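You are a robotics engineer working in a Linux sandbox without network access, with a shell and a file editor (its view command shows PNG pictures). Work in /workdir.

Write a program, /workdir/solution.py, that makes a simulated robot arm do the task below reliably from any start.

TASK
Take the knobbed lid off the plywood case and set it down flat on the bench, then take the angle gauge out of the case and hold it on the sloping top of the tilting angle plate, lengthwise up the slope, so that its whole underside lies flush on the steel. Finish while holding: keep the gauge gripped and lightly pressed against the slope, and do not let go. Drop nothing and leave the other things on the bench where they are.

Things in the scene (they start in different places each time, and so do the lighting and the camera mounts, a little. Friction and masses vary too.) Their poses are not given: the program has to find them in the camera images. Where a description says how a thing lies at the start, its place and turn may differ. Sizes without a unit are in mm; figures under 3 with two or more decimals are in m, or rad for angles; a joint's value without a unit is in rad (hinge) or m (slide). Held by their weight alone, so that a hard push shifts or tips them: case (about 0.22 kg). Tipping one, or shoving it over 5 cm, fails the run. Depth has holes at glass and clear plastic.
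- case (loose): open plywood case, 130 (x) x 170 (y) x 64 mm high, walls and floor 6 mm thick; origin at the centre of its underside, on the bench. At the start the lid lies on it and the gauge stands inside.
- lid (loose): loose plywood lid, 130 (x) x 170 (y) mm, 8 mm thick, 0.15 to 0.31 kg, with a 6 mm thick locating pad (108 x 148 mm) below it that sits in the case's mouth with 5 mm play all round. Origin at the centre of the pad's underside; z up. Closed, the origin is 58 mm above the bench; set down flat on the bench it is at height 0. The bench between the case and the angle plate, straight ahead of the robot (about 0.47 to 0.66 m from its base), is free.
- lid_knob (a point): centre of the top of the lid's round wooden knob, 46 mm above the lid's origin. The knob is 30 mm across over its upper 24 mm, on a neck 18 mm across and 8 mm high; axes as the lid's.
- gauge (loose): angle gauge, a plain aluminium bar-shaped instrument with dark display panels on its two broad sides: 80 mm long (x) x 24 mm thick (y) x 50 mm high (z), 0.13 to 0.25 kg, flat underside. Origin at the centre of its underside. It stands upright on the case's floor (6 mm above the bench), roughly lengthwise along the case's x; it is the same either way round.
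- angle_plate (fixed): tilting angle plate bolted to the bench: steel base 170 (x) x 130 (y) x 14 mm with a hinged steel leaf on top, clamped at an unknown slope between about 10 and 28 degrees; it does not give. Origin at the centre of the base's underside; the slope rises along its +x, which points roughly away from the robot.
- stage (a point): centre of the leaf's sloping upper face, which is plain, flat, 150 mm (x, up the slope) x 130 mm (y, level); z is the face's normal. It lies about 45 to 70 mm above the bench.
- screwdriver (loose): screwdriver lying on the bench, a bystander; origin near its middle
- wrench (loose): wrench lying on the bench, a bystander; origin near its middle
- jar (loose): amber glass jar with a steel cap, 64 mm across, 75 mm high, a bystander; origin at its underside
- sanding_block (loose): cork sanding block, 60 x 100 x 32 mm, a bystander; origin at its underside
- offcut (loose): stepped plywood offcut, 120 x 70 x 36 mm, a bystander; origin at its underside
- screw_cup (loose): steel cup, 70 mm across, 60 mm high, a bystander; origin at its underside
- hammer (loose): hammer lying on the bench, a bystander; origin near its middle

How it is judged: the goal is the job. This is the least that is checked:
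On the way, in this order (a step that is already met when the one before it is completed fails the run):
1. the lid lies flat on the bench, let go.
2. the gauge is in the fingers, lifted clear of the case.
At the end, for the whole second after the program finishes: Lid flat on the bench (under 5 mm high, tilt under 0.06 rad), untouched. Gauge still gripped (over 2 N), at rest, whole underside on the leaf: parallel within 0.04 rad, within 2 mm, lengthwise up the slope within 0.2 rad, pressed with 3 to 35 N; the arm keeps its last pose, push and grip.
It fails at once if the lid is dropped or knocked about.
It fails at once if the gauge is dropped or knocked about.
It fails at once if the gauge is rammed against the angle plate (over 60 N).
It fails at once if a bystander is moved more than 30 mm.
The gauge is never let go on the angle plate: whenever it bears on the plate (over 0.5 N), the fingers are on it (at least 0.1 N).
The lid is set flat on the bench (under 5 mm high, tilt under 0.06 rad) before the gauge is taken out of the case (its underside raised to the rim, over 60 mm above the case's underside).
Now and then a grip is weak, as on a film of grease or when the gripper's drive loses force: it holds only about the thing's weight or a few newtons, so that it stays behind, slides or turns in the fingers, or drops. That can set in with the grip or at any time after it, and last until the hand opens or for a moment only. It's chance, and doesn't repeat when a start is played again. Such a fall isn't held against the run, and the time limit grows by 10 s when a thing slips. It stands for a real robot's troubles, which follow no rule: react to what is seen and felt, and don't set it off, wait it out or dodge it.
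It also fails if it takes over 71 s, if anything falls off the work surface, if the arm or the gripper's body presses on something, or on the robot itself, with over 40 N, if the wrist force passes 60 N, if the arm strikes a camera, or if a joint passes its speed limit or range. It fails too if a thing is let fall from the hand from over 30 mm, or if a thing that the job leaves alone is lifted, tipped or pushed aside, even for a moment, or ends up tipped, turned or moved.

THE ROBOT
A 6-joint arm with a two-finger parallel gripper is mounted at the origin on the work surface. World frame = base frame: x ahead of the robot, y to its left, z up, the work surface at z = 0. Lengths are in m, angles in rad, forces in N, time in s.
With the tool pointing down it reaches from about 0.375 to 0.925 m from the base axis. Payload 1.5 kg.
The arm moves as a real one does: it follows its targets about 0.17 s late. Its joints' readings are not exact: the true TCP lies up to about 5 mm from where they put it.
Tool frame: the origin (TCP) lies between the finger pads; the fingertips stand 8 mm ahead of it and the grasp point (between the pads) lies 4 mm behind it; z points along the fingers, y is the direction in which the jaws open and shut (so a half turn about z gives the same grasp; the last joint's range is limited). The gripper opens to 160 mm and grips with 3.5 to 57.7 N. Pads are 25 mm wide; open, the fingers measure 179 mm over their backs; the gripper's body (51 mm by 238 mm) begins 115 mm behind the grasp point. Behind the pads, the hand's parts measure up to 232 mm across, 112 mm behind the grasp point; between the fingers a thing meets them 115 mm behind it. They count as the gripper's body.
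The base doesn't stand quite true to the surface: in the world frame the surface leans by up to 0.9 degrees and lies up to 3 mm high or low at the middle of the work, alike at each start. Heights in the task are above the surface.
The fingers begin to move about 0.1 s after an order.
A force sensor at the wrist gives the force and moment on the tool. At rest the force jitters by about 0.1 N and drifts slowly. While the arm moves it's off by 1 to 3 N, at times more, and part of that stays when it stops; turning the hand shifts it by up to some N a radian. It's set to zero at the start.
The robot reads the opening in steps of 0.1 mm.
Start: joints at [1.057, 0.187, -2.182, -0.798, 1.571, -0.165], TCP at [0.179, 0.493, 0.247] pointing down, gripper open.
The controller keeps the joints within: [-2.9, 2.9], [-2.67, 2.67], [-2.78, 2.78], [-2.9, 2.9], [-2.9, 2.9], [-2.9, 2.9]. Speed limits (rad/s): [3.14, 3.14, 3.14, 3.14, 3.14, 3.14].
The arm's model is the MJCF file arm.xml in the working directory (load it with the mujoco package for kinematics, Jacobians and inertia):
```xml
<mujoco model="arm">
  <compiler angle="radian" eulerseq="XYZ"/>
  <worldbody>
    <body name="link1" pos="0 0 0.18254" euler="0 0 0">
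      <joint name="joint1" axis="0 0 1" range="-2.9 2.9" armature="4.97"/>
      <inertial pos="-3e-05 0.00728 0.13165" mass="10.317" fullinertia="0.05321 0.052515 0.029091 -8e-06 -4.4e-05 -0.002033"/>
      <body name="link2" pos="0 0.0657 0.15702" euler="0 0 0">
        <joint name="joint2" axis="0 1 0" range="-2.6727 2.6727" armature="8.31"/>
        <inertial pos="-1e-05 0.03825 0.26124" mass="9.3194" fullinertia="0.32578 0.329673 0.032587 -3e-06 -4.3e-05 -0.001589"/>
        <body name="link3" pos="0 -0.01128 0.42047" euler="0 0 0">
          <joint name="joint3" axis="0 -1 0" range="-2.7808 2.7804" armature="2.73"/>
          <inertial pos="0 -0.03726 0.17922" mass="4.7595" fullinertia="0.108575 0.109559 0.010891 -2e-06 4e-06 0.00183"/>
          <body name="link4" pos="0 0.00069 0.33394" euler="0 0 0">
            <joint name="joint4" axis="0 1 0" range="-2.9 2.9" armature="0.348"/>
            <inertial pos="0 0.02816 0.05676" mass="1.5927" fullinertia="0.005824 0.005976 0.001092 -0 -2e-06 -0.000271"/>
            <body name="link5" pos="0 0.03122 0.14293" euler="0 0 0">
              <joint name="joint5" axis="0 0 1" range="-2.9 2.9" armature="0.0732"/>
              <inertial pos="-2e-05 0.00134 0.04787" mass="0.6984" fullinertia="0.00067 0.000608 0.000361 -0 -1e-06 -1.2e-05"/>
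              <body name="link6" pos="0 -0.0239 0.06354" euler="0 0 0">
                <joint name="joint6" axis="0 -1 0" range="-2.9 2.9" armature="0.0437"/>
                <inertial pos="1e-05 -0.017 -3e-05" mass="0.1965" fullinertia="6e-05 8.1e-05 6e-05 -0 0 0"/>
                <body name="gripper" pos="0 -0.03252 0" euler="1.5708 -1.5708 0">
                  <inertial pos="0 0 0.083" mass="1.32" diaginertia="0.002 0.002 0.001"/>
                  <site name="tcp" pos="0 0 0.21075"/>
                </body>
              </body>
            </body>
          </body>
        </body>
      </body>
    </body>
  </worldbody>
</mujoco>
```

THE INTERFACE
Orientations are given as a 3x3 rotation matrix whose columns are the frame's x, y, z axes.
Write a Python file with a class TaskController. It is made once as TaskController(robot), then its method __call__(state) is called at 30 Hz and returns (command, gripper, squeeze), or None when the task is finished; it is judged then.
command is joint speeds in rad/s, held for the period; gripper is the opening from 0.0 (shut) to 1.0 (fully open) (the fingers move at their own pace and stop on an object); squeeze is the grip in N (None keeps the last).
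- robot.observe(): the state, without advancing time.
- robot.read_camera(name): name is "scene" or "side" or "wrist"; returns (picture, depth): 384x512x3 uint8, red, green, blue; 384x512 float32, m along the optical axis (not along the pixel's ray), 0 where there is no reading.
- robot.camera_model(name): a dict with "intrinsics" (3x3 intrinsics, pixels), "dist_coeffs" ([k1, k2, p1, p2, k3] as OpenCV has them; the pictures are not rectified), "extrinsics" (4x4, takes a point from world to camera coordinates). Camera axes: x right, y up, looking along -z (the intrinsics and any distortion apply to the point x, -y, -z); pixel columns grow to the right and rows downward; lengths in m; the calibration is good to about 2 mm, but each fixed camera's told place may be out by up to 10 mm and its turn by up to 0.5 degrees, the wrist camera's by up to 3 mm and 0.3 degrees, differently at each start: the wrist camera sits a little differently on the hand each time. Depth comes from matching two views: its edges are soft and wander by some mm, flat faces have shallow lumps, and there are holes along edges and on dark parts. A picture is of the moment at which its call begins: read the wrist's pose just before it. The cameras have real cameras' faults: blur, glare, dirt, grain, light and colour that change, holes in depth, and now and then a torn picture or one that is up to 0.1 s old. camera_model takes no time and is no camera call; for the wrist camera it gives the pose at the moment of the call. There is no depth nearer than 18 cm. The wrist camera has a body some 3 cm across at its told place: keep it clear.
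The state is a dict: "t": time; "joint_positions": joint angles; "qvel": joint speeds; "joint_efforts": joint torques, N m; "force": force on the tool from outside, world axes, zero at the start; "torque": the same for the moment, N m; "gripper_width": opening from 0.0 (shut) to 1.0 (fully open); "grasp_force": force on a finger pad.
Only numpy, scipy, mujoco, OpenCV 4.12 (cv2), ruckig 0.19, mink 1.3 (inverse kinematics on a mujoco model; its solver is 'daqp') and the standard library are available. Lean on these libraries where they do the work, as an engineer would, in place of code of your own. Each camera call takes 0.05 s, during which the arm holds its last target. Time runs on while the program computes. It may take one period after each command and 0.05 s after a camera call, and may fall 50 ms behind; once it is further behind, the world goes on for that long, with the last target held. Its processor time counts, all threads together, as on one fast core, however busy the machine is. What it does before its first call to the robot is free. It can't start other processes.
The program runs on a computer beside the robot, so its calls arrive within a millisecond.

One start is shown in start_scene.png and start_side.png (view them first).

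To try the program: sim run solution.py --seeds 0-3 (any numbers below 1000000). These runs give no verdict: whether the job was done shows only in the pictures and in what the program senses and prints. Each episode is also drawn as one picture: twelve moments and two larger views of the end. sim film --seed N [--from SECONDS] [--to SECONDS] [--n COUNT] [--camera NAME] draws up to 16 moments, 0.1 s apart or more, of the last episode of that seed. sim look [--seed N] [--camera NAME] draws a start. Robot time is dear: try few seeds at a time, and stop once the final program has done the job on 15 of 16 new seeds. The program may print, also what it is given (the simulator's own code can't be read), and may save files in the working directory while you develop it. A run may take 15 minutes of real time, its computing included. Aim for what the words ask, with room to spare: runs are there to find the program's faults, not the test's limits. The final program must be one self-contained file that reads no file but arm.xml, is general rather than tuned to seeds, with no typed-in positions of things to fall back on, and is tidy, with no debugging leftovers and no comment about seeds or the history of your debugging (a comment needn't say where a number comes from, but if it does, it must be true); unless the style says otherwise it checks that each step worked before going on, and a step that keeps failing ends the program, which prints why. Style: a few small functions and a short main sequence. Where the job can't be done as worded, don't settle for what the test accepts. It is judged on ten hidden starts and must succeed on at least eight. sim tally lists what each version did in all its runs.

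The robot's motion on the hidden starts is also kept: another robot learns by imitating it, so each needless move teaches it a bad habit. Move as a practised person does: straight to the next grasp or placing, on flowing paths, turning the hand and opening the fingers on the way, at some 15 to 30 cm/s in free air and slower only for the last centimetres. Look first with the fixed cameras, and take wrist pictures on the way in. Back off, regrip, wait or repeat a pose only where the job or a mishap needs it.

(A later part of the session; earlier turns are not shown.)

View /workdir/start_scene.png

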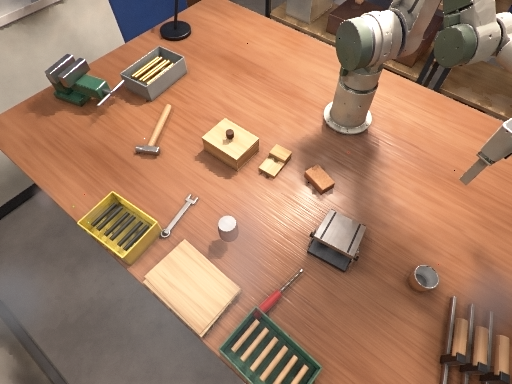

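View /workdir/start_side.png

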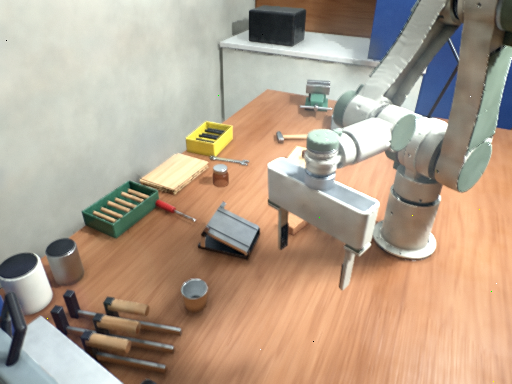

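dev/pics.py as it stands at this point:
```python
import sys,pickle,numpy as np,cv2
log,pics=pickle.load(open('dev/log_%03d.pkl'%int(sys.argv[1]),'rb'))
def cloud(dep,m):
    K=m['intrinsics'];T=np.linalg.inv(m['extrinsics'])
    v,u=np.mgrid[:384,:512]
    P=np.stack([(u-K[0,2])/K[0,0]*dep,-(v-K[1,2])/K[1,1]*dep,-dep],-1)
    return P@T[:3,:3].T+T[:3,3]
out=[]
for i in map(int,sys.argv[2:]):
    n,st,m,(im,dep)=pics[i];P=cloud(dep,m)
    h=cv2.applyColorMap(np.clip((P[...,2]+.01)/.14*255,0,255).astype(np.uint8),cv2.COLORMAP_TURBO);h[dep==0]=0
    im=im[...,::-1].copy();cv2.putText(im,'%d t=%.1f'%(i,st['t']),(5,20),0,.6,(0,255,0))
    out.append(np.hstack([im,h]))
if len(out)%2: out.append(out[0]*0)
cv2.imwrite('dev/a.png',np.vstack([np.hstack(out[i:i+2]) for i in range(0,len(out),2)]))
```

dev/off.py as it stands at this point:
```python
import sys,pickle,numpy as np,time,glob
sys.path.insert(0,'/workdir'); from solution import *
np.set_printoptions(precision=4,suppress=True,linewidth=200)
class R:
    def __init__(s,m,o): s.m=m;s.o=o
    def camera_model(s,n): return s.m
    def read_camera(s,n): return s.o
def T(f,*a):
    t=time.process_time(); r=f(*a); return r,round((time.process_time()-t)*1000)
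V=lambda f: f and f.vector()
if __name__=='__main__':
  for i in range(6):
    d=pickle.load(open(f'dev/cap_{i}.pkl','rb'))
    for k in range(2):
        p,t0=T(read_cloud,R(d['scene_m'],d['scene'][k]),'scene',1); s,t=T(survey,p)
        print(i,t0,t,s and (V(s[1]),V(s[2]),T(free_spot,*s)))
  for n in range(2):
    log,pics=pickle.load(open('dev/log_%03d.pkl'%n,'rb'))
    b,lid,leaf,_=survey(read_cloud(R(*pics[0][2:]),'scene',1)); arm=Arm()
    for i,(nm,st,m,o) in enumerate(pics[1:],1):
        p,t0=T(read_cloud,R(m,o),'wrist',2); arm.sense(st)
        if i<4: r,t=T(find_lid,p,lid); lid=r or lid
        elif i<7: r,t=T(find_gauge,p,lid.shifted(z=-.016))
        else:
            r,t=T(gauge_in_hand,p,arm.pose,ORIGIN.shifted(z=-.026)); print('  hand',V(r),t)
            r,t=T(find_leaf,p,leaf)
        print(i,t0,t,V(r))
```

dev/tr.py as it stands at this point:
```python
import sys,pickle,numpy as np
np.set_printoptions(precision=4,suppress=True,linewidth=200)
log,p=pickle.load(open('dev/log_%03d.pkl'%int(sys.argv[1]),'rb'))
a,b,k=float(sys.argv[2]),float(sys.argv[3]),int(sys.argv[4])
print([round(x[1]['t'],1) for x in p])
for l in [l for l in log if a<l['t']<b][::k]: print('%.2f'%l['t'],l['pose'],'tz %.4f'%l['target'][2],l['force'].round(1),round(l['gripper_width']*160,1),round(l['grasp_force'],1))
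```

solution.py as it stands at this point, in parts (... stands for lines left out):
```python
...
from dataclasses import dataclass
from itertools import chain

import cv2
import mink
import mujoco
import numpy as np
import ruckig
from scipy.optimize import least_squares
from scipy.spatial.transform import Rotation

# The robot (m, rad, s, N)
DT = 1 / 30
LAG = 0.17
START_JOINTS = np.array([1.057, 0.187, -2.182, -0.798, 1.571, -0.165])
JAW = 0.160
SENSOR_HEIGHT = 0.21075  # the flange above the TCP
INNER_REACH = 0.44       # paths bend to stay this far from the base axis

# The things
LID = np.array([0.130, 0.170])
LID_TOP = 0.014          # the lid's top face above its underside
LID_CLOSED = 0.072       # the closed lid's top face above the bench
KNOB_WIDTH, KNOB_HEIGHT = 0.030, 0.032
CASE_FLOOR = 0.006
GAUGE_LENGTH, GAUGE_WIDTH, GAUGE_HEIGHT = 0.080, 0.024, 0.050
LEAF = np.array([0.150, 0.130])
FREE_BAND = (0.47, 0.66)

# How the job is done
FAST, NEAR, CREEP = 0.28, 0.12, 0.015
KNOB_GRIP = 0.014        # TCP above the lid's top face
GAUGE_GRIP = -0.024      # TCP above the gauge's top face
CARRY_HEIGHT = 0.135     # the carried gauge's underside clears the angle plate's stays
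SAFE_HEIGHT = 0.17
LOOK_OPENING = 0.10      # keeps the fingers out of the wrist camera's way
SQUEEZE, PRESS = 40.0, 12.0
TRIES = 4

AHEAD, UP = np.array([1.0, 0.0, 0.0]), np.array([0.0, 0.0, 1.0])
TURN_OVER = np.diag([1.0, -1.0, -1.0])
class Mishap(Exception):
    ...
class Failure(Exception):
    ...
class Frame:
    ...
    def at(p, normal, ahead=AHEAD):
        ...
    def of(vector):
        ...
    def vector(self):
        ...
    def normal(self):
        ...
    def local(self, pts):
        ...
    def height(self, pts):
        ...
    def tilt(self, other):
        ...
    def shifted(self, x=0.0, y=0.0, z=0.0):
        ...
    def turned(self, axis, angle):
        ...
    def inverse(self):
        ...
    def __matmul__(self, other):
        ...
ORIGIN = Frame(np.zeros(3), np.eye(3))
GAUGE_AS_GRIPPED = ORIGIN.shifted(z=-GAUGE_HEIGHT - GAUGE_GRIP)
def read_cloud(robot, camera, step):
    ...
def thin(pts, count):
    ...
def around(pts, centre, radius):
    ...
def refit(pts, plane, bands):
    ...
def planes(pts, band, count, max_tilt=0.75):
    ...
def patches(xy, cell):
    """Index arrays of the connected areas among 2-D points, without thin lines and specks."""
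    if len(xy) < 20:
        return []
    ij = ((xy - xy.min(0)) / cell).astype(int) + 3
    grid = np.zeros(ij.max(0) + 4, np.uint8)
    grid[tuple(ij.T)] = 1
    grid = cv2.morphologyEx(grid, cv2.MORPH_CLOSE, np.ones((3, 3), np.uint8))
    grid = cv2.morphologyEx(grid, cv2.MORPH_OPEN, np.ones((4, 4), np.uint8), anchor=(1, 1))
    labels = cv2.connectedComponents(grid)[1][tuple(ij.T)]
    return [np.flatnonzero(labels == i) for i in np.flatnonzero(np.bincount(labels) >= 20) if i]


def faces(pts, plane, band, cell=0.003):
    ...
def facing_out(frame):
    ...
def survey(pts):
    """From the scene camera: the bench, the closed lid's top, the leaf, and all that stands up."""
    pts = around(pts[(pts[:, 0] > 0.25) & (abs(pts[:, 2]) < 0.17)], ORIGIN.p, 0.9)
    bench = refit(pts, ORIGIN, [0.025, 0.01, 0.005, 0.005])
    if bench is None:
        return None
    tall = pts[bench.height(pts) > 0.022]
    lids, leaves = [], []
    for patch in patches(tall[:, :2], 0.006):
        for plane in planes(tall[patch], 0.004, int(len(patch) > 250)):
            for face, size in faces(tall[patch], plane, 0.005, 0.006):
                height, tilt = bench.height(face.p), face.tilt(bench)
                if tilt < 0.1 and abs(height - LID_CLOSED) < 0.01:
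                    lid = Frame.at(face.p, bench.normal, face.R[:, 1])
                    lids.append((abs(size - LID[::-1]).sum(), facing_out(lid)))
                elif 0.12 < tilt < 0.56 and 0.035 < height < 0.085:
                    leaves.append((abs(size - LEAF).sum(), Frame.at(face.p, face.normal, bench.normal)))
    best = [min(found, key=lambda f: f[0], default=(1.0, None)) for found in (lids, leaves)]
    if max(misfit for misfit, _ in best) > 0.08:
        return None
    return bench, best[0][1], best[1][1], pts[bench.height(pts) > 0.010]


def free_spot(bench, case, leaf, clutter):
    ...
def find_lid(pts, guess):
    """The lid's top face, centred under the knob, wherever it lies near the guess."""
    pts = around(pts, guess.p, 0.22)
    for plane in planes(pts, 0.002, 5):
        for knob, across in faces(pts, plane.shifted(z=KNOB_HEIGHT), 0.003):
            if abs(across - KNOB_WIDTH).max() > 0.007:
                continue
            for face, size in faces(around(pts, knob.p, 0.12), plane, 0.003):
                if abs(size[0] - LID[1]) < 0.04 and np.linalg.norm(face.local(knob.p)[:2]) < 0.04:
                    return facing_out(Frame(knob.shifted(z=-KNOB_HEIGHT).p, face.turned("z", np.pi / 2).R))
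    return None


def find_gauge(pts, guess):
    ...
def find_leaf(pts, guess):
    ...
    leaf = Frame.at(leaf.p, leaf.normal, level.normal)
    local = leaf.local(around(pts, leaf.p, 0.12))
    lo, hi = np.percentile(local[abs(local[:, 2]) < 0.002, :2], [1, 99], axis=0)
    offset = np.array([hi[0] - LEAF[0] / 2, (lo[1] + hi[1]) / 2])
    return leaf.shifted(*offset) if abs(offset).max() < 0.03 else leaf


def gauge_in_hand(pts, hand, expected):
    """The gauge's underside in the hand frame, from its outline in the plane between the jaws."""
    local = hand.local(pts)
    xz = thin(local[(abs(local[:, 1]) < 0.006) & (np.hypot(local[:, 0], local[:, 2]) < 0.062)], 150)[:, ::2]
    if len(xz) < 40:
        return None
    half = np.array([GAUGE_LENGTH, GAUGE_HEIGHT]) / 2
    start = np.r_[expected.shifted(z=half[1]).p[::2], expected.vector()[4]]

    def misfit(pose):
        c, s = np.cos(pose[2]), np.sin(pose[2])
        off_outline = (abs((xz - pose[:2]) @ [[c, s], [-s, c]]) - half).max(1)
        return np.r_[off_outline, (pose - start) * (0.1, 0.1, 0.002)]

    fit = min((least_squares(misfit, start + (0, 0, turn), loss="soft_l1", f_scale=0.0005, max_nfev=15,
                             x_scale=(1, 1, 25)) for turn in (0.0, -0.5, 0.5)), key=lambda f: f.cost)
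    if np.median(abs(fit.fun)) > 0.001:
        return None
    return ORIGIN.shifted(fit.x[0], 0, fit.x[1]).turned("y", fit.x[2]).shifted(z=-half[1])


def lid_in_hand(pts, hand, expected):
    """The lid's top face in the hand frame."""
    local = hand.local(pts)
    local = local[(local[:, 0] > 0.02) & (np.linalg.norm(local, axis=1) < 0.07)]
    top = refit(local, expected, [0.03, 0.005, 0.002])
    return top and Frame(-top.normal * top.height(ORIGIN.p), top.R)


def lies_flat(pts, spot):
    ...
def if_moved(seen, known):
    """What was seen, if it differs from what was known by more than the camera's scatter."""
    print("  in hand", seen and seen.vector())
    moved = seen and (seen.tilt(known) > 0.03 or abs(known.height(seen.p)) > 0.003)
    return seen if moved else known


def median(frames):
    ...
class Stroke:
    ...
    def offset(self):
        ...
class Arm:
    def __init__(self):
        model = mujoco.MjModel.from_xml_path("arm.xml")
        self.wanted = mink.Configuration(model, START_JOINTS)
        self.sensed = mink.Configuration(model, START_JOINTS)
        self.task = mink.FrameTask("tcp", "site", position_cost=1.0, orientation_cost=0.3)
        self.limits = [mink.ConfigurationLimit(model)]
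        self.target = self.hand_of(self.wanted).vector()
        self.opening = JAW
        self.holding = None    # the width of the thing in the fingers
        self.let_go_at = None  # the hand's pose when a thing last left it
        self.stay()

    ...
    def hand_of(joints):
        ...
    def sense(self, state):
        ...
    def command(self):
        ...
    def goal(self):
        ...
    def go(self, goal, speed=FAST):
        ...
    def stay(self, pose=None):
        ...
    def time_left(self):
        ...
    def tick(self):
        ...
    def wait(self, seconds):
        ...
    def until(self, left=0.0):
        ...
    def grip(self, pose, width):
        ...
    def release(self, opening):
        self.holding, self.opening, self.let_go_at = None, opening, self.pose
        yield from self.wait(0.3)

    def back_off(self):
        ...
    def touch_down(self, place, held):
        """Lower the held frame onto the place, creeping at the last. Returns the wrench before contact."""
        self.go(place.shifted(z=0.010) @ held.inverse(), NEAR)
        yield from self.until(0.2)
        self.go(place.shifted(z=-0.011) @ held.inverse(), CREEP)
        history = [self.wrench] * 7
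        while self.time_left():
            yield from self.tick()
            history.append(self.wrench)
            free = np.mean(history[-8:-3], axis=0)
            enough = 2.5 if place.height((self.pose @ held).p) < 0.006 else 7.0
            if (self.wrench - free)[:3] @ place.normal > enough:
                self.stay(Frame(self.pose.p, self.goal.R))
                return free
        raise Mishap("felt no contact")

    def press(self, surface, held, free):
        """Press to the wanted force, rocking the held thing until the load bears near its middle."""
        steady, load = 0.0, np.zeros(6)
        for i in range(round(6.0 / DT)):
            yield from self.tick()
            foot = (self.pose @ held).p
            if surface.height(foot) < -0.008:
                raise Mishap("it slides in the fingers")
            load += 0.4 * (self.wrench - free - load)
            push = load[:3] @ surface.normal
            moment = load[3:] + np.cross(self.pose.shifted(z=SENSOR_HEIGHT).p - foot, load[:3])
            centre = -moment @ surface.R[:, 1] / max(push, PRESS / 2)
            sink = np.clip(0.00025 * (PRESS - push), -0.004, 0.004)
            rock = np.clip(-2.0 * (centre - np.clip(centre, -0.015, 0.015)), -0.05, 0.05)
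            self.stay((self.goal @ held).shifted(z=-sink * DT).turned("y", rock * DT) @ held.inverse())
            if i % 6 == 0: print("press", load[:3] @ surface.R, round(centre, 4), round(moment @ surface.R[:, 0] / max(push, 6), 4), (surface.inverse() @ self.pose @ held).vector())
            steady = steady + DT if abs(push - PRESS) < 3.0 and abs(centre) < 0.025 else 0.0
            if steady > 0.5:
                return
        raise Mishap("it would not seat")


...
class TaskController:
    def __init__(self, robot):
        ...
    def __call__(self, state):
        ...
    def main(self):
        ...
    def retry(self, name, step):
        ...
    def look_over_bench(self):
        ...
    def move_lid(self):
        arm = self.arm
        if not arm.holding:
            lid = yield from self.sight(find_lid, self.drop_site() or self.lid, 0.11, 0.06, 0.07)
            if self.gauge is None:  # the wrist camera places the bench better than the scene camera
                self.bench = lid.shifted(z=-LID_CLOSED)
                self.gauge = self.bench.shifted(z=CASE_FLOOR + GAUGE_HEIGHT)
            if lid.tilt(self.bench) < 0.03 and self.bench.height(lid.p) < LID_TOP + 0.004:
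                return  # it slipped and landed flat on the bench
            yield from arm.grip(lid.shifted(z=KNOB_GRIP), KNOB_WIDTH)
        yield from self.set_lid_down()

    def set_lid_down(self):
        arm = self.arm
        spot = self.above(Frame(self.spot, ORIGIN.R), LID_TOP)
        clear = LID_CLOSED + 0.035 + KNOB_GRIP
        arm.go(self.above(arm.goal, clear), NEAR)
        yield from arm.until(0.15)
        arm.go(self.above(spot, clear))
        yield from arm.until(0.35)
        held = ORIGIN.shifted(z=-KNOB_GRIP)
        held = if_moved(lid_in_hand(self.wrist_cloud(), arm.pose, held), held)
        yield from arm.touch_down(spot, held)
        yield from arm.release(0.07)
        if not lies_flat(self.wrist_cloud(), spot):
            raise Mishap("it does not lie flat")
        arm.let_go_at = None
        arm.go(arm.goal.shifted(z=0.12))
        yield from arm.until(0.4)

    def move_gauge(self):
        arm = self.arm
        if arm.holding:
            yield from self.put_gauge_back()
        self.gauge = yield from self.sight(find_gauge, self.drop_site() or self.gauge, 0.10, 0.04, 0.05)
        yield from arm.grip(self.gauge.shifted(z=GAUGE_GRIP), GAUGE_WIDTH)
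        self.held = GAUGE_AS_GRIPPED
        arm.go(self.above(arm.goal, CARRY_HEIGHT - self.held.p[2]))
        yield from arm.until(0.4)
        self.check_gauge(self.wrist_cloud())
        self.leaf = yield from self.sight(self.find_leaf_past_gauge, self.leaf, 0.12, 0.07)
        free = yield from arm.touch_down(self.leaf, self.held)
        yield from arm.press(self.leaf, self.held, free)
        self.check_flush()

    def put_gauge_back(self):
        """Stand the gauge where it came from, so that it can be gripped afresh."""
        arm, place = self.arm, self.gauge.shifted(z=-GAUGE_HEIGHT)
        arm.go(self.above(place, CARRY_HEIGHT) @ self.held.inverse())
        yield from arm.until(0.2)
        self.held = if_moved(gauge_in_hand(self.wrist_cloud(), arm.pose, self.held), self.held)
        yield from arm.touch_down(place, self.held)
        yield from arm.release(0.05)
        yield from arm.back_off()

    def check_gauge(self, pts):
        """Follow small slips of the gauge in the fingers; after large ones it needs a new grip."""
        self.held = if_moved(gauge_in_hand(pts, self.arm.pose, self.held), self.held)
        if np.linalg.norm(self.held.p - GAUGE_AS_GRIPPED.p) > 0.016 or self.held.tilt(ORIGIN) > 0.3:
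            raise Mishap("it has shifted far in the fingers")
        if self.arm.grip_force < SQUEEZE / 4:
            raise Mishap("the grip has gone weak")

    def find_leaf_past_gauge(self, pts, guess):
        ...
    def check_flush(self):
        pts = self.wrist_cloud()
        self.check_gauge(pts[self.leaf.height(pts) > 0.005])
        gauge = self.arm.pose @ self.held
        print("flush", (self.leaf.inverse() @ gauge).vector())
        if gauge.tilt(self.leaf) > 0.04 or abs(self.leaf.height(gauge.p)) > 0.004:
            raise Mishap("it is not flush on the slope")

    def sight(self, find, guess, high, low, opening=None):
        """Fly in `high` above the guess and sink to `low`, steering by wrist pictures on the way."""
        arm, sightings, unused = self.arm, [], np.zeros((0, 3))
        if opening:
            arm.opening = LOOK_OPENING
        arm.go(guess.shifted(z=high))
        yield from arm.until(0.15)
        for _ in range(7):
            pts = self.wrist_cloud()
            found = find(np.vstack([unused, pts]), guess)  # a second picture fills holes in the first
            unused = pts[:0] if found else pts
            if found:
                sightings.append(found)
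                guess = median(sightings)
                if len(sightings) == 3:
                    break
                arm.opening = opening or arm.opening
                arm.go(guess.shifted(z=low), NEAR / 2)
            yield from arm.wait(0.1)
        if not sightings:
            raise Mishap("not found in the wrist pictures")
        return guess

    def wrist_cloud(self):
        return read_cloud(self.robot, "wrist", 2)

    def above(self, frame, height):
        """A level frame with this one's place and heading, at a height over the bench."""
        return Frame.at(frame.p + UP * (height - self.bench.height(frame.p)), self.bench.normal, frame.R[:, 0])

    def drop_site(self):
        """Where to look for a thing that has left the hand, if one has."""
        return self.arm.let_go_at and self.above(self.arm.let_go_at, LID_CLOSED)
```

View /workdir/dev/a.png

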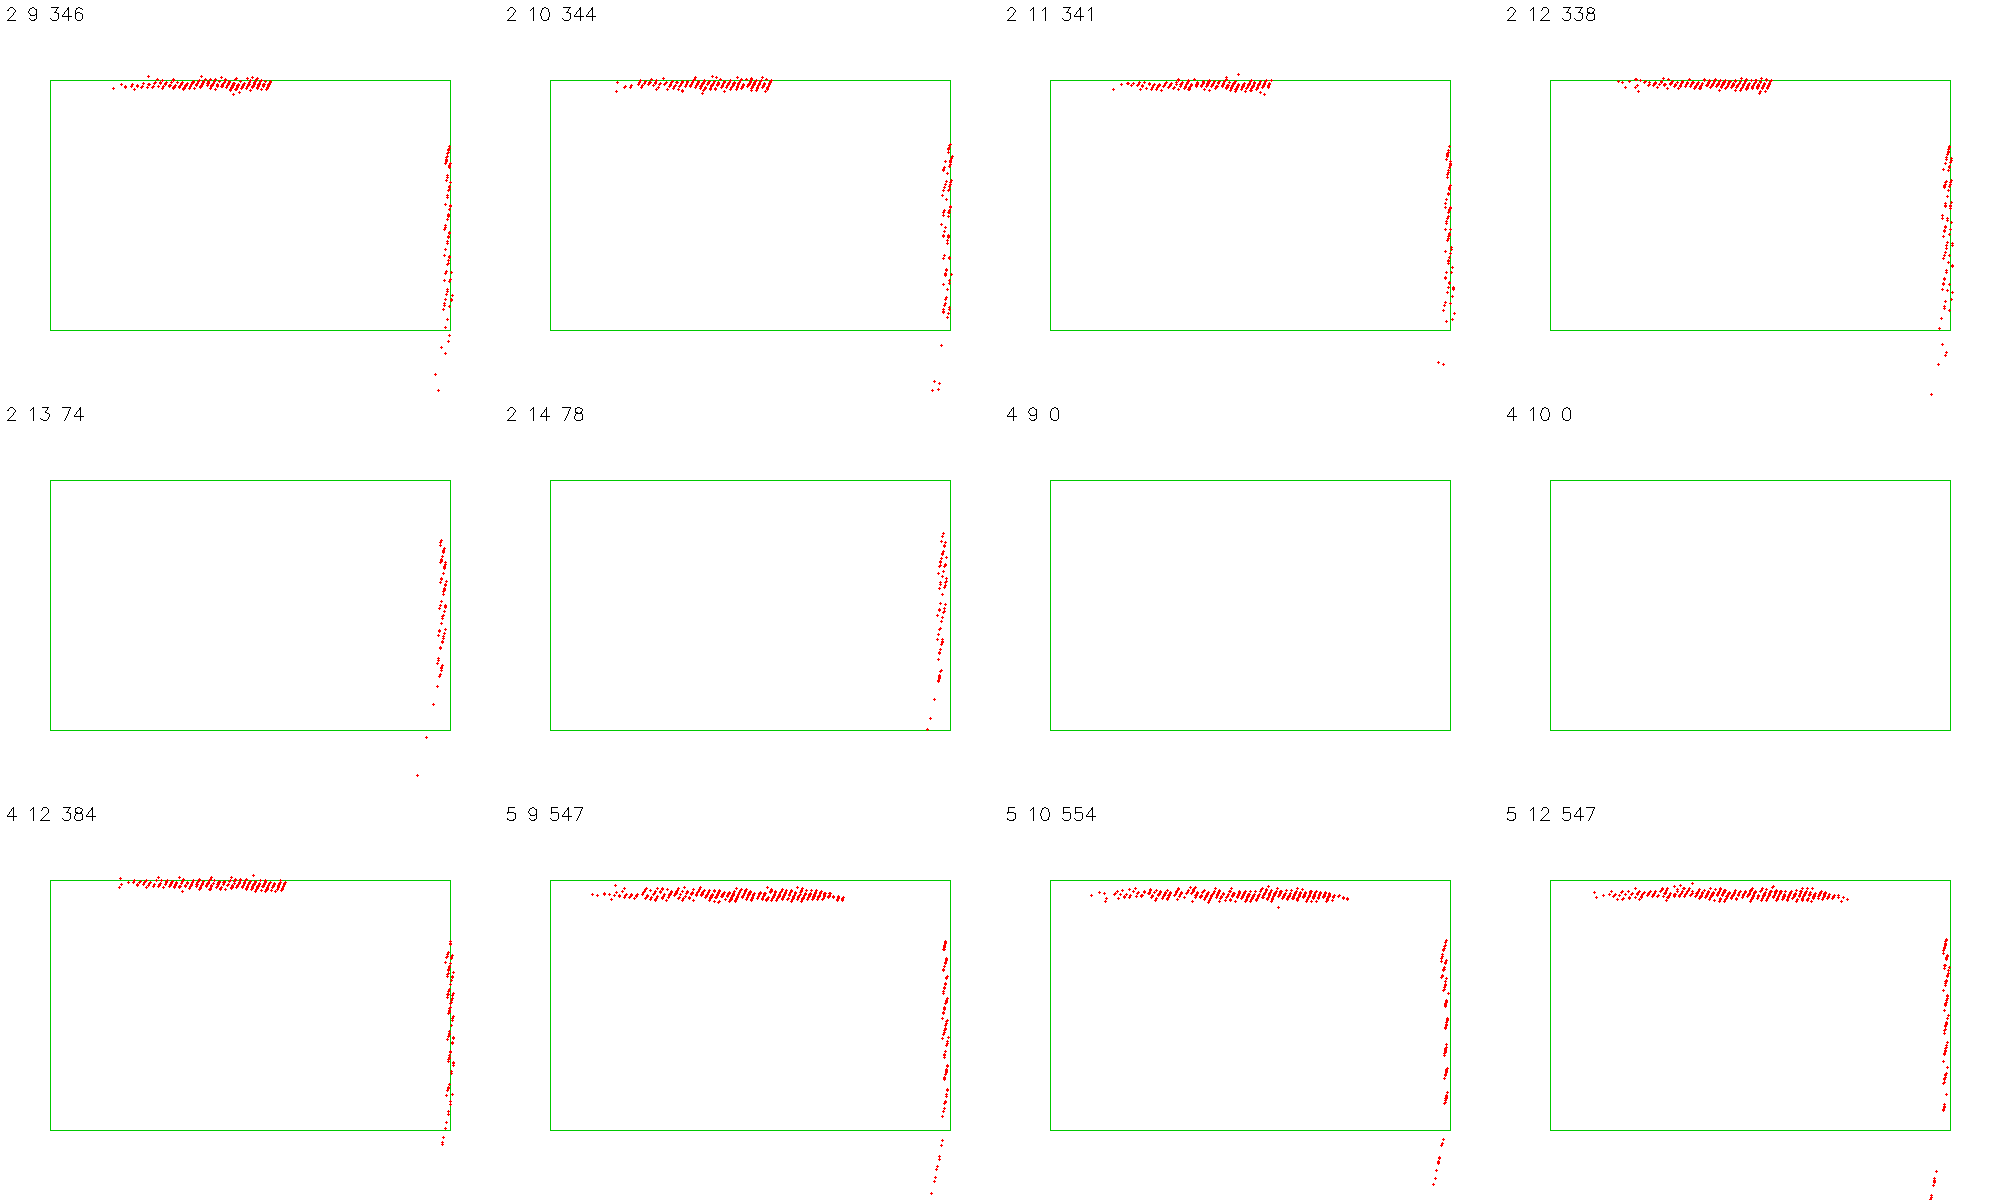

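```bash
cd /workdir; python dev/tr.py 4 0 0 1; python dev/tr.py 3 0 0 1; python dev/tr.py 5 0 0 1; python dev/pics.py 4 1 2 5 6 7 8 9 13
```

View /workdir/dev/a.png

```text
[0.0, 4.2, 4.4, 4.5, 4.7, 4.8, 8.5, 10.6, 13.3, 13.4, 13.6, 15.8, 18.9, 19.0, 19.2, 22.1]
[0.0, 2.5, 2.7, 2.8, 6.0, 8.0, 10.0, 10.1, 10.3, 12.5, 15.0, 15.1, 15.3, 18.6]
[0.0, 2.2, 2.3, 2.5, 5.3, 7.3, 9.2, 9.4, 9.5, 11.7, 14.7, 14.9, 15.0, 17.9]
```

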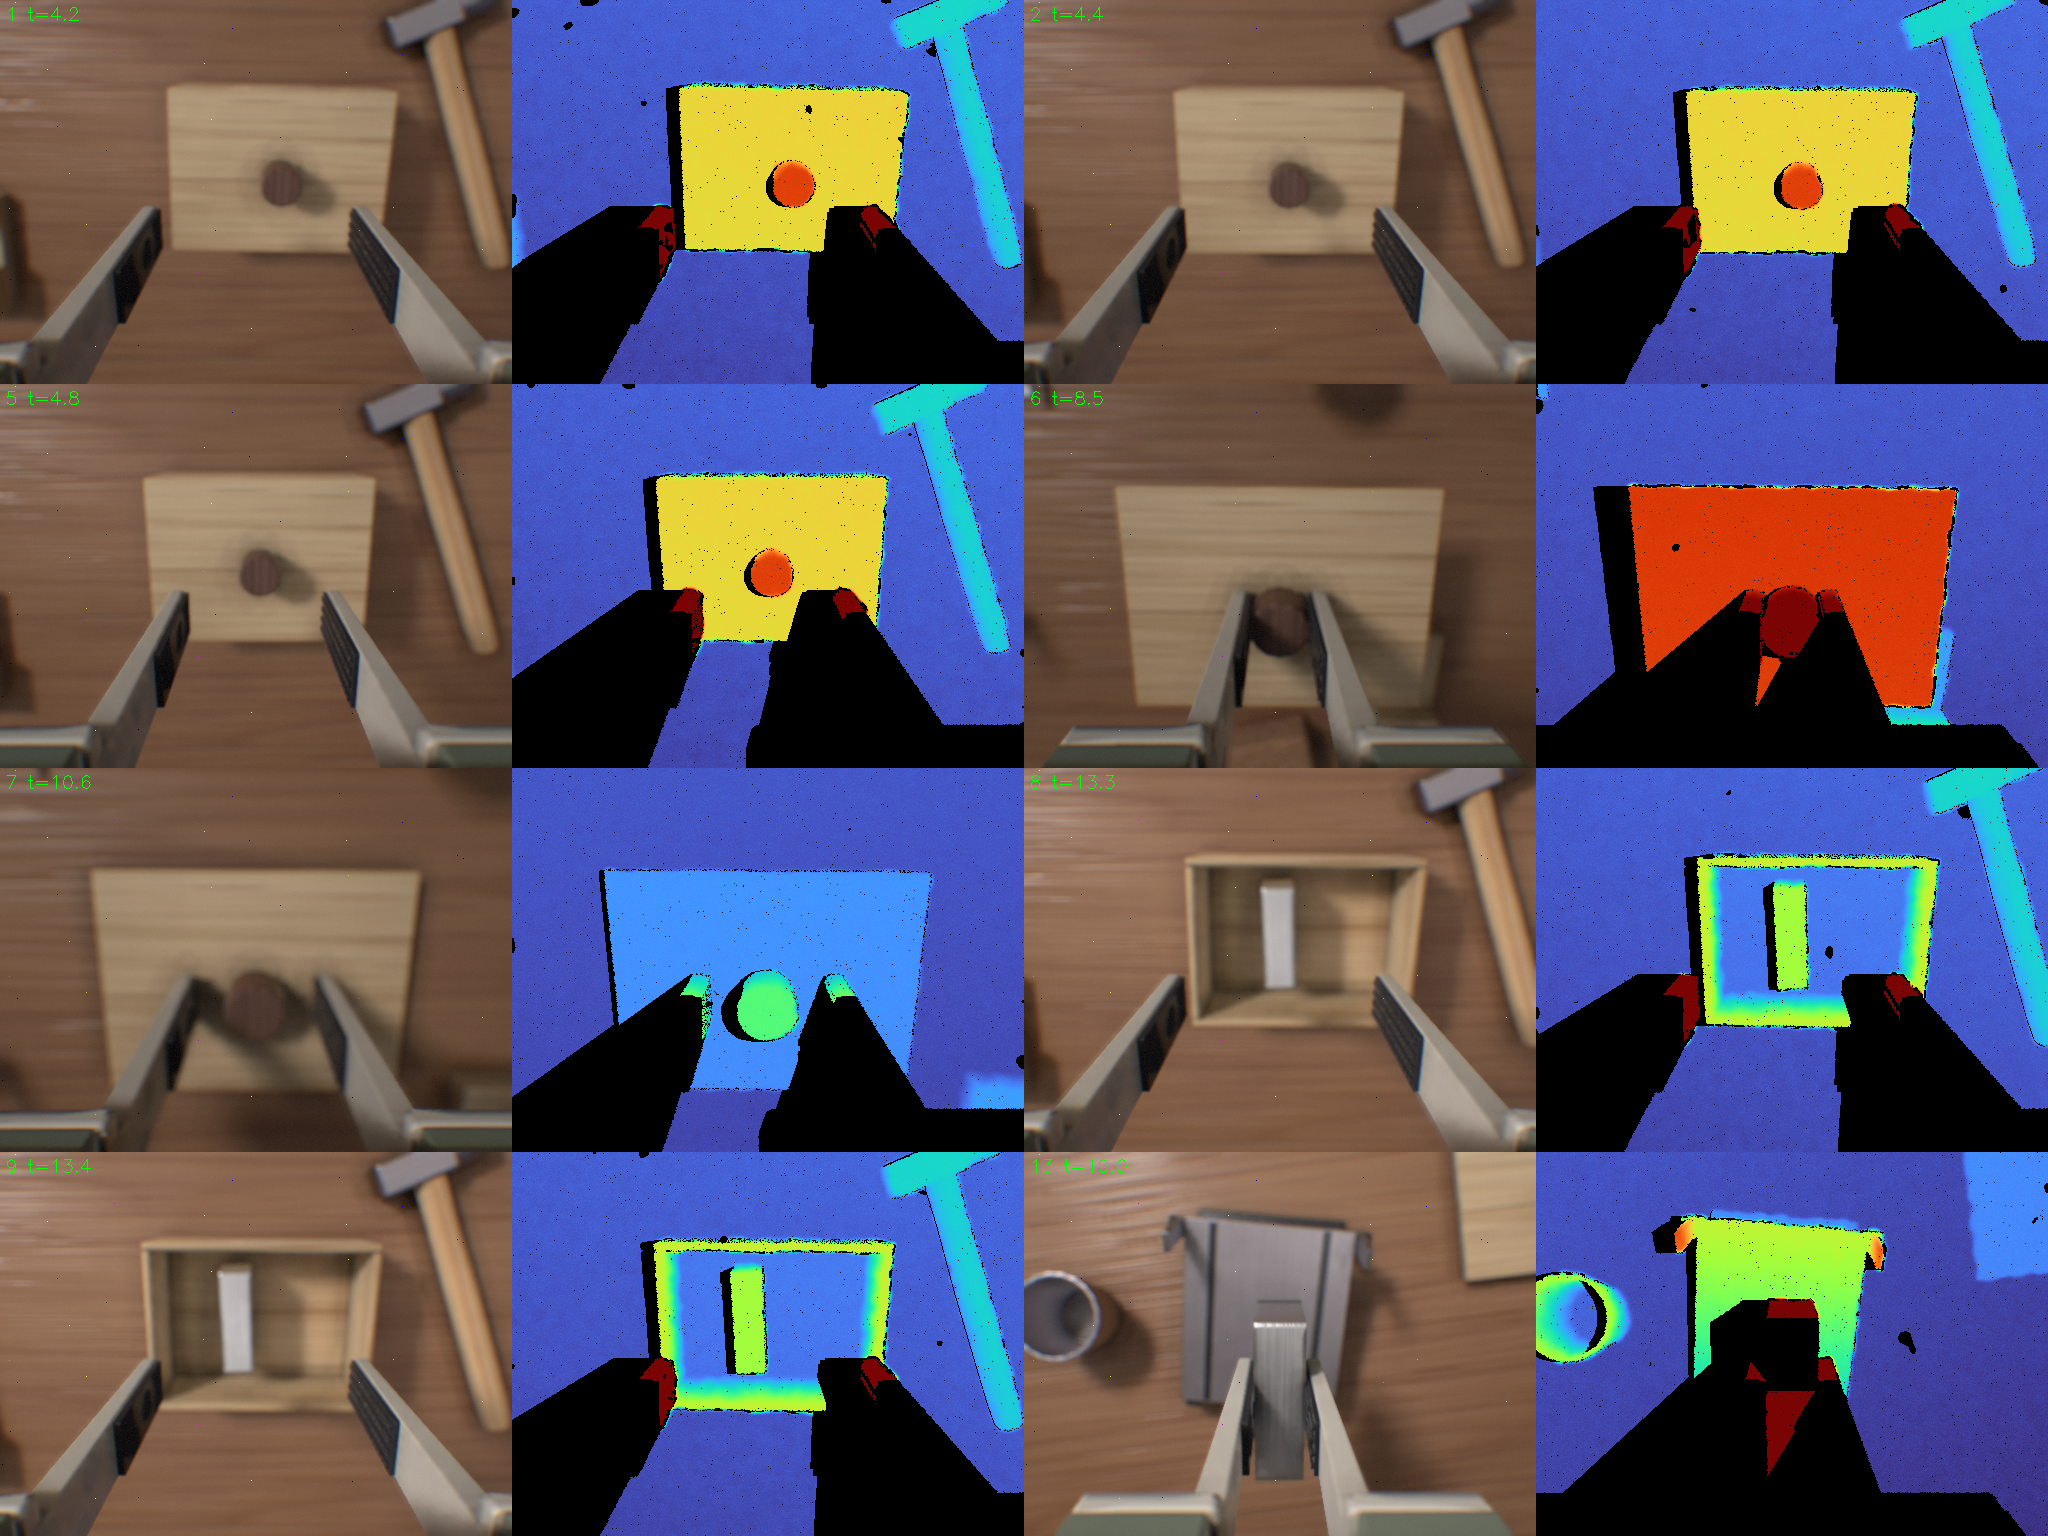

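```bash
cd /workdir; cat > dev/d1.py <<'E'
import sys; sys.path.insert(0,'dev')
from off import *
log,pics=pickle.load(open('dev/log_004.pkl','rb'))
b,lid,leaf,_=survey(read_cloud(R(*pics[0][2:]),'scene',1))
for i in range(1,6):
    pts=around(read_cloud(R(*pics[i][2:]),'wrist',2),lid.p,.22)
    print(i,V(find_lid(pts,lid)))
    for pl in planes(pts,.002,3):
        print('  ',V(pl),[s for f,s in faces(pts,pl.shifted(z=.032),.003)],[s for f,s in faces(pts,pl,.003)])
E
python dev/d1.py
```

```text
1 None
   [ 0.5395 -0.3427  0.0042  0.0001 -0.0139 -0.0057] [] [array([0.1737, 0.1168]), array([0.4316, 0.2548]), array([0.136 , 0.0291])]
   [ 0.5357 -0.363   0.0764  0.0001 -0.0146 -0.0055] [array([0.0233, 0.0229])] [array([0.1679, 0.1281])]
   [ 0.5896 -0.5181  0.0309 -0.0001 -0.0071  0.0169] [] [array([0.2145, 0.068 ])]
2 [ 0.5241 -0.3713  0.0763 -0.0105 -0.0142 -0.0046]
   [ 0.541  -0.344   0.0042  0.0001 -0.0136 -0.0053] [] [array([0.1743, 0.1166]), array([0.4316, 0.252 ]), array([0.1386, 0.0284])]
   [ 0.5351 -0.3649  0.0764  0.0001 -0.0142 -0.0048] [array([0.0243, 0.0231])] [array([0.1677, 0.1288])]
   [ 0.5901 -0.5093  0.0297  0.0032 -0.0545 -0.0582] [] [array([0.1219, 0.0647]), array([0.0843, 0.0601]), array([0.2174, 0.0631])]
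3 [ 0.5253 -0.3701  0.0763 -0.0027 -0.0141 -0.0055]
   [ 0.5423 -0.345   0.0043  0.0001 -0.014  -0.0056] [] [array([0.1777, 0.1168]), array([0.4315, 0.2489]), array([0.1383, 0.0284])]
   [ 0.5353 -0.3652  0.0764  0.0001 -0.0141 -0.0055] [array([0.0257, 0.0238])] [array([0.1679, 0.129 ])]
   [ 0.5607 -0.5299  0.0284  0.1185 -0.182  -0.582 ] [array([0.0581, 0.0126])] [array([0.0506, 0.0116]), array([0.2202, 0.0208]), array([0.0534, 0.011 ]), array([0.0312, 0.0117]), array([0.0349, 0.011 ]), array([0.0128, 0.0095])]
4 None
   [ 0.5497 -0.3476  0.0044  0.0001 -0.0144 -0.0055] [] [array([0.1193, 0.1129]), array([0.4333, 0.2705]), array([0.1413, 0.0294])]
   [ 0.5393 -0.3664  0.0765  0.0001 -0.0138 -0.0049] [array([0.0245, 0.0227])] [array([0.1681, 0.1276])]
   [ 0.5898 -0.5165  0.0307  0.0006 -0.0309 -0.018 ] [] [array([0.2134, 0.071 ])]
5 None
   [ 0.5533 -0.3478  0.0044  0.0001 -0.0137 -0.0058] [] [array([0.1171, 0.0928]), array([0.4332, 0.2739]), array([0.1405, 0.0291])]
   [ 0.5406 -0.3678  0.0765  0.0001 -0.0135 -0.0053] [array([0.0239, 0.0228])] [array([0.168 , 0.1289])]
   [ 0.5882 -0.5195  0.031   0.0003 -0.022  -0.0121] [] [array([0.218 , 0.0658])]
```

```bash
cd /workdir; python - <<'E'
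s=open('solution.py').read()
def rep(a,b):
    global s
    assert s.count(a)==1,(a,s.count(a)); s=s.replace(a,b)
def cut(a,b,new):
    global s
    i=s.index(a);j=s.index(b,i); s=s[:i]+new+s[j:]
rep("np.ones((4, 4), np.uint8), anchor=(1, 1))","np.ones((3, 3), np.uint8))")
rep("KNOB_WIDTH).max() > 0.007","KNOB_WIDTH).max() > 0.009")
rep("GAUGE_GRIP = -0.024 ","GAUGE_GRIP = -0.021 ")
rep("from scipy.optimize import least_squares\n","")
rep("LAG = 0.17\n","")
cut("def gauge_in_hand","def lid_in_hand",'''def gauge_in_hand(pts, hand):
    """The gauge's underside in the hand frame, from its top face. The pads only let it slide and pitch."""
    local = hand.local(pts)
    local = local[(abs(local[:, 1]) < 0.007) & (np.linalg.norm(local, axis=1) < 0.06)]
    for plane in planes(local, 0.0015, 1, max_tilt=0.9):
        top = Frame(plane.p, ORIGIN.turned("y", np.arctan2(plane.normal[0], plane.normal[2])).R)
        along = top.local(local[abs(top.height(local)) < 0.0015])[:, 0]
        if len(along) > 80 and np.ptp(along) > 0.02:
            return top.shifted(x=top.local(ORIGIN.p)[0], z=-GAUGE_HEIGHT)
    return None


''')
rep("seen.tilt(known) > 0.03 or abs(known.height(seen.p)) > 0.003","seen.tilt(known) > 0.035 or abs(known.height(seen.p)) > 0.003")
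s=s.replace("gauge_in_hand(self.wrist_cloud(), arm.pose, self.held)","gauge_in_hand(self.wrist_cloud(), arm.pose)").replace("gauge_in_hand(pts, self.arm.pose, self.held)","gauge_in_hand(pts, self.arm.pose)")
rep("        steady, load = 0.0, np.zeros(6)\n","        steady, load, first_touch = 0.0, np.zeros(6), surface.height((self.pose @ held).p)\n")
rep("if surface.height(foot) < -0.008:","if surface.height(foot) < min(first_touch - 0.003, -0.002):")
cut("    def sight(","    def wrist_cloud",'''    def sight(self, find, guess, high, low, opening=None):
        """Fly in `high` above the guess and sink to `low`, steering by wrist pictures on the way."""
        arm, sightings, unused = self.arm, [], np.zeros((0, 3))
        if opening:
            arm.opening = LOOK_OPENING
        arm.go(guess.shifted(z=high))
        yield from arm.until(0.3)
        arm.go(guess.shifted(z=low), NEAR / 2)
        yield from arm.wait(0.17)
        for _ in range(7):
            yield from arm.wait(0.1)
            pts = self.wrist_cloud()
            found = find(np.vstack([unused, pts]), guess)  # a second picture fills holes in the first
            unused = pts[:0] if found else pts
            if found:
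                sightings.append(found)
                guess = median(sightings)
                arm.go(guess.shifted(z=low), NEAR)
            if len(sightings) == 3:
                break
        if not sightings:
            raise Mishap("not found in the wrist pictures")
        arm.opening = opening or arm.opening
        while np.linalg.norm(guess.local(arm.target[:3])[:2]) > 0.005 and arm.time_left():
            yield from arm.tick()
        return guess

    def whereabouts(self, find, known):
        """Where a thing is: as known, unless it has left the hand and must be looked for."""
        arm = self.arm
        if arm.let_go_at is None:
            return known
        site = self.above(arm.let_go_at, 0.0)
        arm.opening = JAW
        for aside in (0.0, -0.08, 0.08):
            arm.go(site.shifted(x=aside, z=0.22))
            yield from arm.until()
            yield from arm.wait(0.2)
            found = find(np.vstack([self.wrist_cloud(), self.wrist_cloud()]), site)
            if found:
                return found
        raise Failure("what slipped is not to be seen in a pose that can be gripped")

''')
cut("    def drop_site",  "LID_CLOSED)\n","")
s=s[:s.rindex("LID_CLOSED)\n")].rstrip()+"\n"
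rep("            lid = yield from self.sight(find_lid, self.drop_site() or self.lid, 0.11, 0.06, 0.07)\n",
"            lid = yield from self.whereabouts(find_lid, self.lid)\n            if lid.tilt(self.bench) < 0.03 and self.bench.height(lid.p) < LID_TOP + 0.004:\n                arm.let_go_at = None\n                return  # it slipped and landed flat on the bench\n            lid = yield from self.sight(find_lid, lid, 0.11, 0.06, 0.07)\n")
rep('''            if lid.tilt(self.bench) < 0.03 and self.bench.height(lid.p) < LID_TOP + 0.004:
                return  # it slipped and landed flat on the bench
''','')
rep("        self.gauge = yield from self.sight(find_gauge, self.drop_site() or self.gauge, 0.10, 0.04, 0.05)\n",
"        self.gauge = yield from self.whereabouts(find_gauge, self.gauge)\n        self.gauge = yield from self.sight(find_gauge, self.gauge, 0.11, 0.05, 0.05)\n")
rep('''        yield from arm.touch_down(place, self.held)
        yield from arm.release(0.05)
        yield from arm.back_off()
''','''        yield from arm.touch_down(place, self.held)
        yield from arm.release(0.05)
        yield from arm.back_off()
''')
rep("self.holding, self.opening, self.let_go_at = None, opening, self.pose","self.holding, self.opening = None, opening")
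rep('''            raise Mishap("it does not lie flat")
        arm.let_go_at = None
''','''            arm.let_go_at = arm.pose
            raise Mishap("it does not lie flat")
''')
s=s.replace("let_go_at","lost_at").replace("when a thing last left it","when it lost a thing")
rep("self.go(place.shifted(z=-0.011) @","self.go(place.shifted(z=-0.014) @")
open('solution.py','w').write(s)
E
cat > dev/d1.py <<'E'
import sys; sys.path.insert(0,'dev')
from off import *
arm=Arm()
for n in range(2,6):
  log,pics=pickle.load(open('dev/log_%03d.pkl'%n,'rb'))
  b,lid,leaf,_=survey(read_cloud(R(*pics[0][2:]),'scene',1)); print(n,V(lid),V(leaf))
  for i in range(1,len(pics)):
    pts=read_cloud(R(*pics[i][2:]),'wrist',2);st=pics[i][1];arm.sense(st)
    if st['t']<5 and arm.width>.05: print(i,'lid',V(find_lid(pts,lid)))
    elif arm.width>.05 and arm.pose.p[2]>.1: print(i,'g',V(find_gauge(pts,lid)))
    elif arm.width<.026: r,t=T(gauge_in_hand,pts[leaf.height(pts)>.015] if arm.pose.p[2]<.11 else pts,arm.pose);print(i,'h',V(r),t)
E
python dev/d1.py; tail -20 solution.py
```

```text
2 [ 0.5101 -0.1848  0.081   0.0478 -0.0055 -0.009 ] [ 0.5155  0.3604  0.0722 -0.3057 -0.5099 -0.0074]
1 lid [ 0.5069 -0.1842  0.0709  0.0454 -0.0155 -0.0073]
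2 lid [ 0.5076 -0.1849  0.0709  0.0558 -0.0149 -0.0069]
3 lid [ 0.5077 -0.1843  0.0709  0.0498 -0.0154 -0.0068]
6 g [ 0.5119 -0.1697  0.0555  0.0319 -0.0169 -0.0014]
7 g [ 0.5118 -0.169   0.0554  0.0445 -0.0167 -0.0022]
8 g [ 0.5126 -0.1691  0.0556  0.0257 -0.0155 -0.0008]
9 h None 0
10 h [-0.0001  0.0018 -0.0269  0.      0.0019  0.    ] 9
11 h [-0.      0.0019 -0.0271  0.      0.001   0.    ] 8
12 h [-0.0003  0.0019 -0.027   0.      0.0114  0.    ] 8
13 h None 7
14 h None 7
15 h None 7
3 [ 0.6021  0.2837  0.078  -0.2125 -0.0067 -0.0024] [ 0.5585 -0.2812  0.0661 -0.1545 -0.3904 -0.003 ]
1 lid [ 0.6101  0.2823  0.07   -0.2381 -0.0132  0.0046]
2 lid [ 0.61    0.2834  0.07   -0.2388 -0.013   0.0047]
3 lid [ 0.61    0.2826  0.07   -0.2396 -0.0123  0.0046]
6 g [ 0.6139  0.2759  0.0543 -0.1243 -0.0131  0.0003]
7 g [ 0.6135  0.2765  0.0542 -0.1212 -0.0134  0.0008]
8 g [ 0.613   0.2765  0.0541 -0.1226 -0.0132  0.0017]
9 h [ 0.      0.0017 -0.027   0.     -0.0009  0.    ] 7
10 h [ 0.0003  0.0018 -0.0268  0.     -0.011   0.    ] 9
11 h [-0.0001  0.0022 -0.0269  0.      0.0033  0.    ] 9
12 h [-0.0002  0.0018 -0.0269  0.      0.0091  0.    ] 8
13 h [ 0.0002  0.0018 -0.0268  0.     -0.0076  0.    ] 7
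4 [ 0.5274 -0.3636  0.0721 -0.0126 -0.0129 -0.007 ] [ 0.4702  0.3516  0.0434 -0.1302 -0.2264 -0.0056]
1 lid [ 0.5258 -0.3693  0.0763 -0.0138 -0.0145 -0.0049]
2 lid [ 0.5259 -0.3699  0.0763 -0.0098 -0.0138 -0.0052]
3 lid [ 0.5267 -0.3694  0.0763 -0.0101 -0.014  -0.0052]
4 lid [ 0.5265 -0.3692  0.0763 -0.0097 -0.0136 -0.0045]
5 lid [ 0.5271 -0.3695  0.0763 -0.0111 -0.0134 -0.0053]
8 g [ 0.5307 -0.3517  0.0601  0.0295 -0.0144 -0.006 ]
9 g [ 0.5312 -0.3518  0.0602  0.0378 -0.0141 -0.0064]
10 g [ 0.5305 -0.3512  0.0602  0.0402 -0.014  -0.0062]
11 h [-0.0001  0.0016 -0.0271  0.      0.0025  0.    ] 6
12 h [-0.0005  0.0016 -0.0271  0.      0.0193  0.    ] 9
13 h [-0.0001  0.0017 -0.027   0.      0.002   0.    ] 9
14 h [-0.      0.0017 -0.0271  0.      0.0014  0.    ] 8
15 h [-0.      0.0017 -0.027   0.      0.0006  0.    ] 7
5 [ 0.531   0.3708  0.0649 -0.0175 -0.0098  0.0045] [ 0.4798 -0.3304  0.0507 -0.2733 -0.3695  0.0073]
1 lid [ 0.5334  0.3637  0.0739  0.0004 -0.0132 -0.0013]
2 lid [ 0.534   0.3645  0.0739 -0.0006 -0.0142 -0.0015]
3 lid [ 0.5346  0.3633  0.0739 -0.0044 -0.0129 -0.0013]
6 g [ 0.5327  0.3706  0.0586  0.0507 -0.015  -0.0068]
7 g [ 0.5316  0.3712  0.0586  0.0211 -0.0146 -0.0059]
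8 g [ 0.5321  0.3709  0.0585  0.0465 -0.0143 -0.0052]
9 h [-0.0002  0.0011 -0.0291  0.      0.0076  0.    ] 7
10 h [-0.0003  0.0012 -0.029   0.      0.0113  0.    ] 8
11 h [-0.0002  0.0012 -0.029   0.      0.0058  0.    ] 8
12 h [-0.0002  0.0012 -0.029   0.      0.0075  0.    ] 8
13 h [-0.0002  0.0012 -0.029   0.      0.0059  0.    ] 7
        arm = self.arm
        if arm.lost_at is None:
            return known
        site = self.above(arm.lost_at, 0.0)
        arm.opening = JAW
        for aside in (0.0, -0.08, 0.08):
            arm.go(site.shifted(x=aside, z=0.22))
            yield from arm.until()
            yield from arm.wait(0.2)
            found = find(np.vstack([self.wrist_cloud(), self.wrist_cloud()]), site)
            if found:
                return found
        raise Failure("what slipped is not to be seen in a pose that can be gripped")

    def wrist_cloud(self):
        return read_cloud(self.robot, "wrist", 2)

    def above(self, frame, height):
        """A level frame with this one's place and heading, at a height over the bench."""
        return Frame.at(frame.p + UP * (height - self.bench.height(frame.p)), self.bench.normal, frame.R[:, 0])
```

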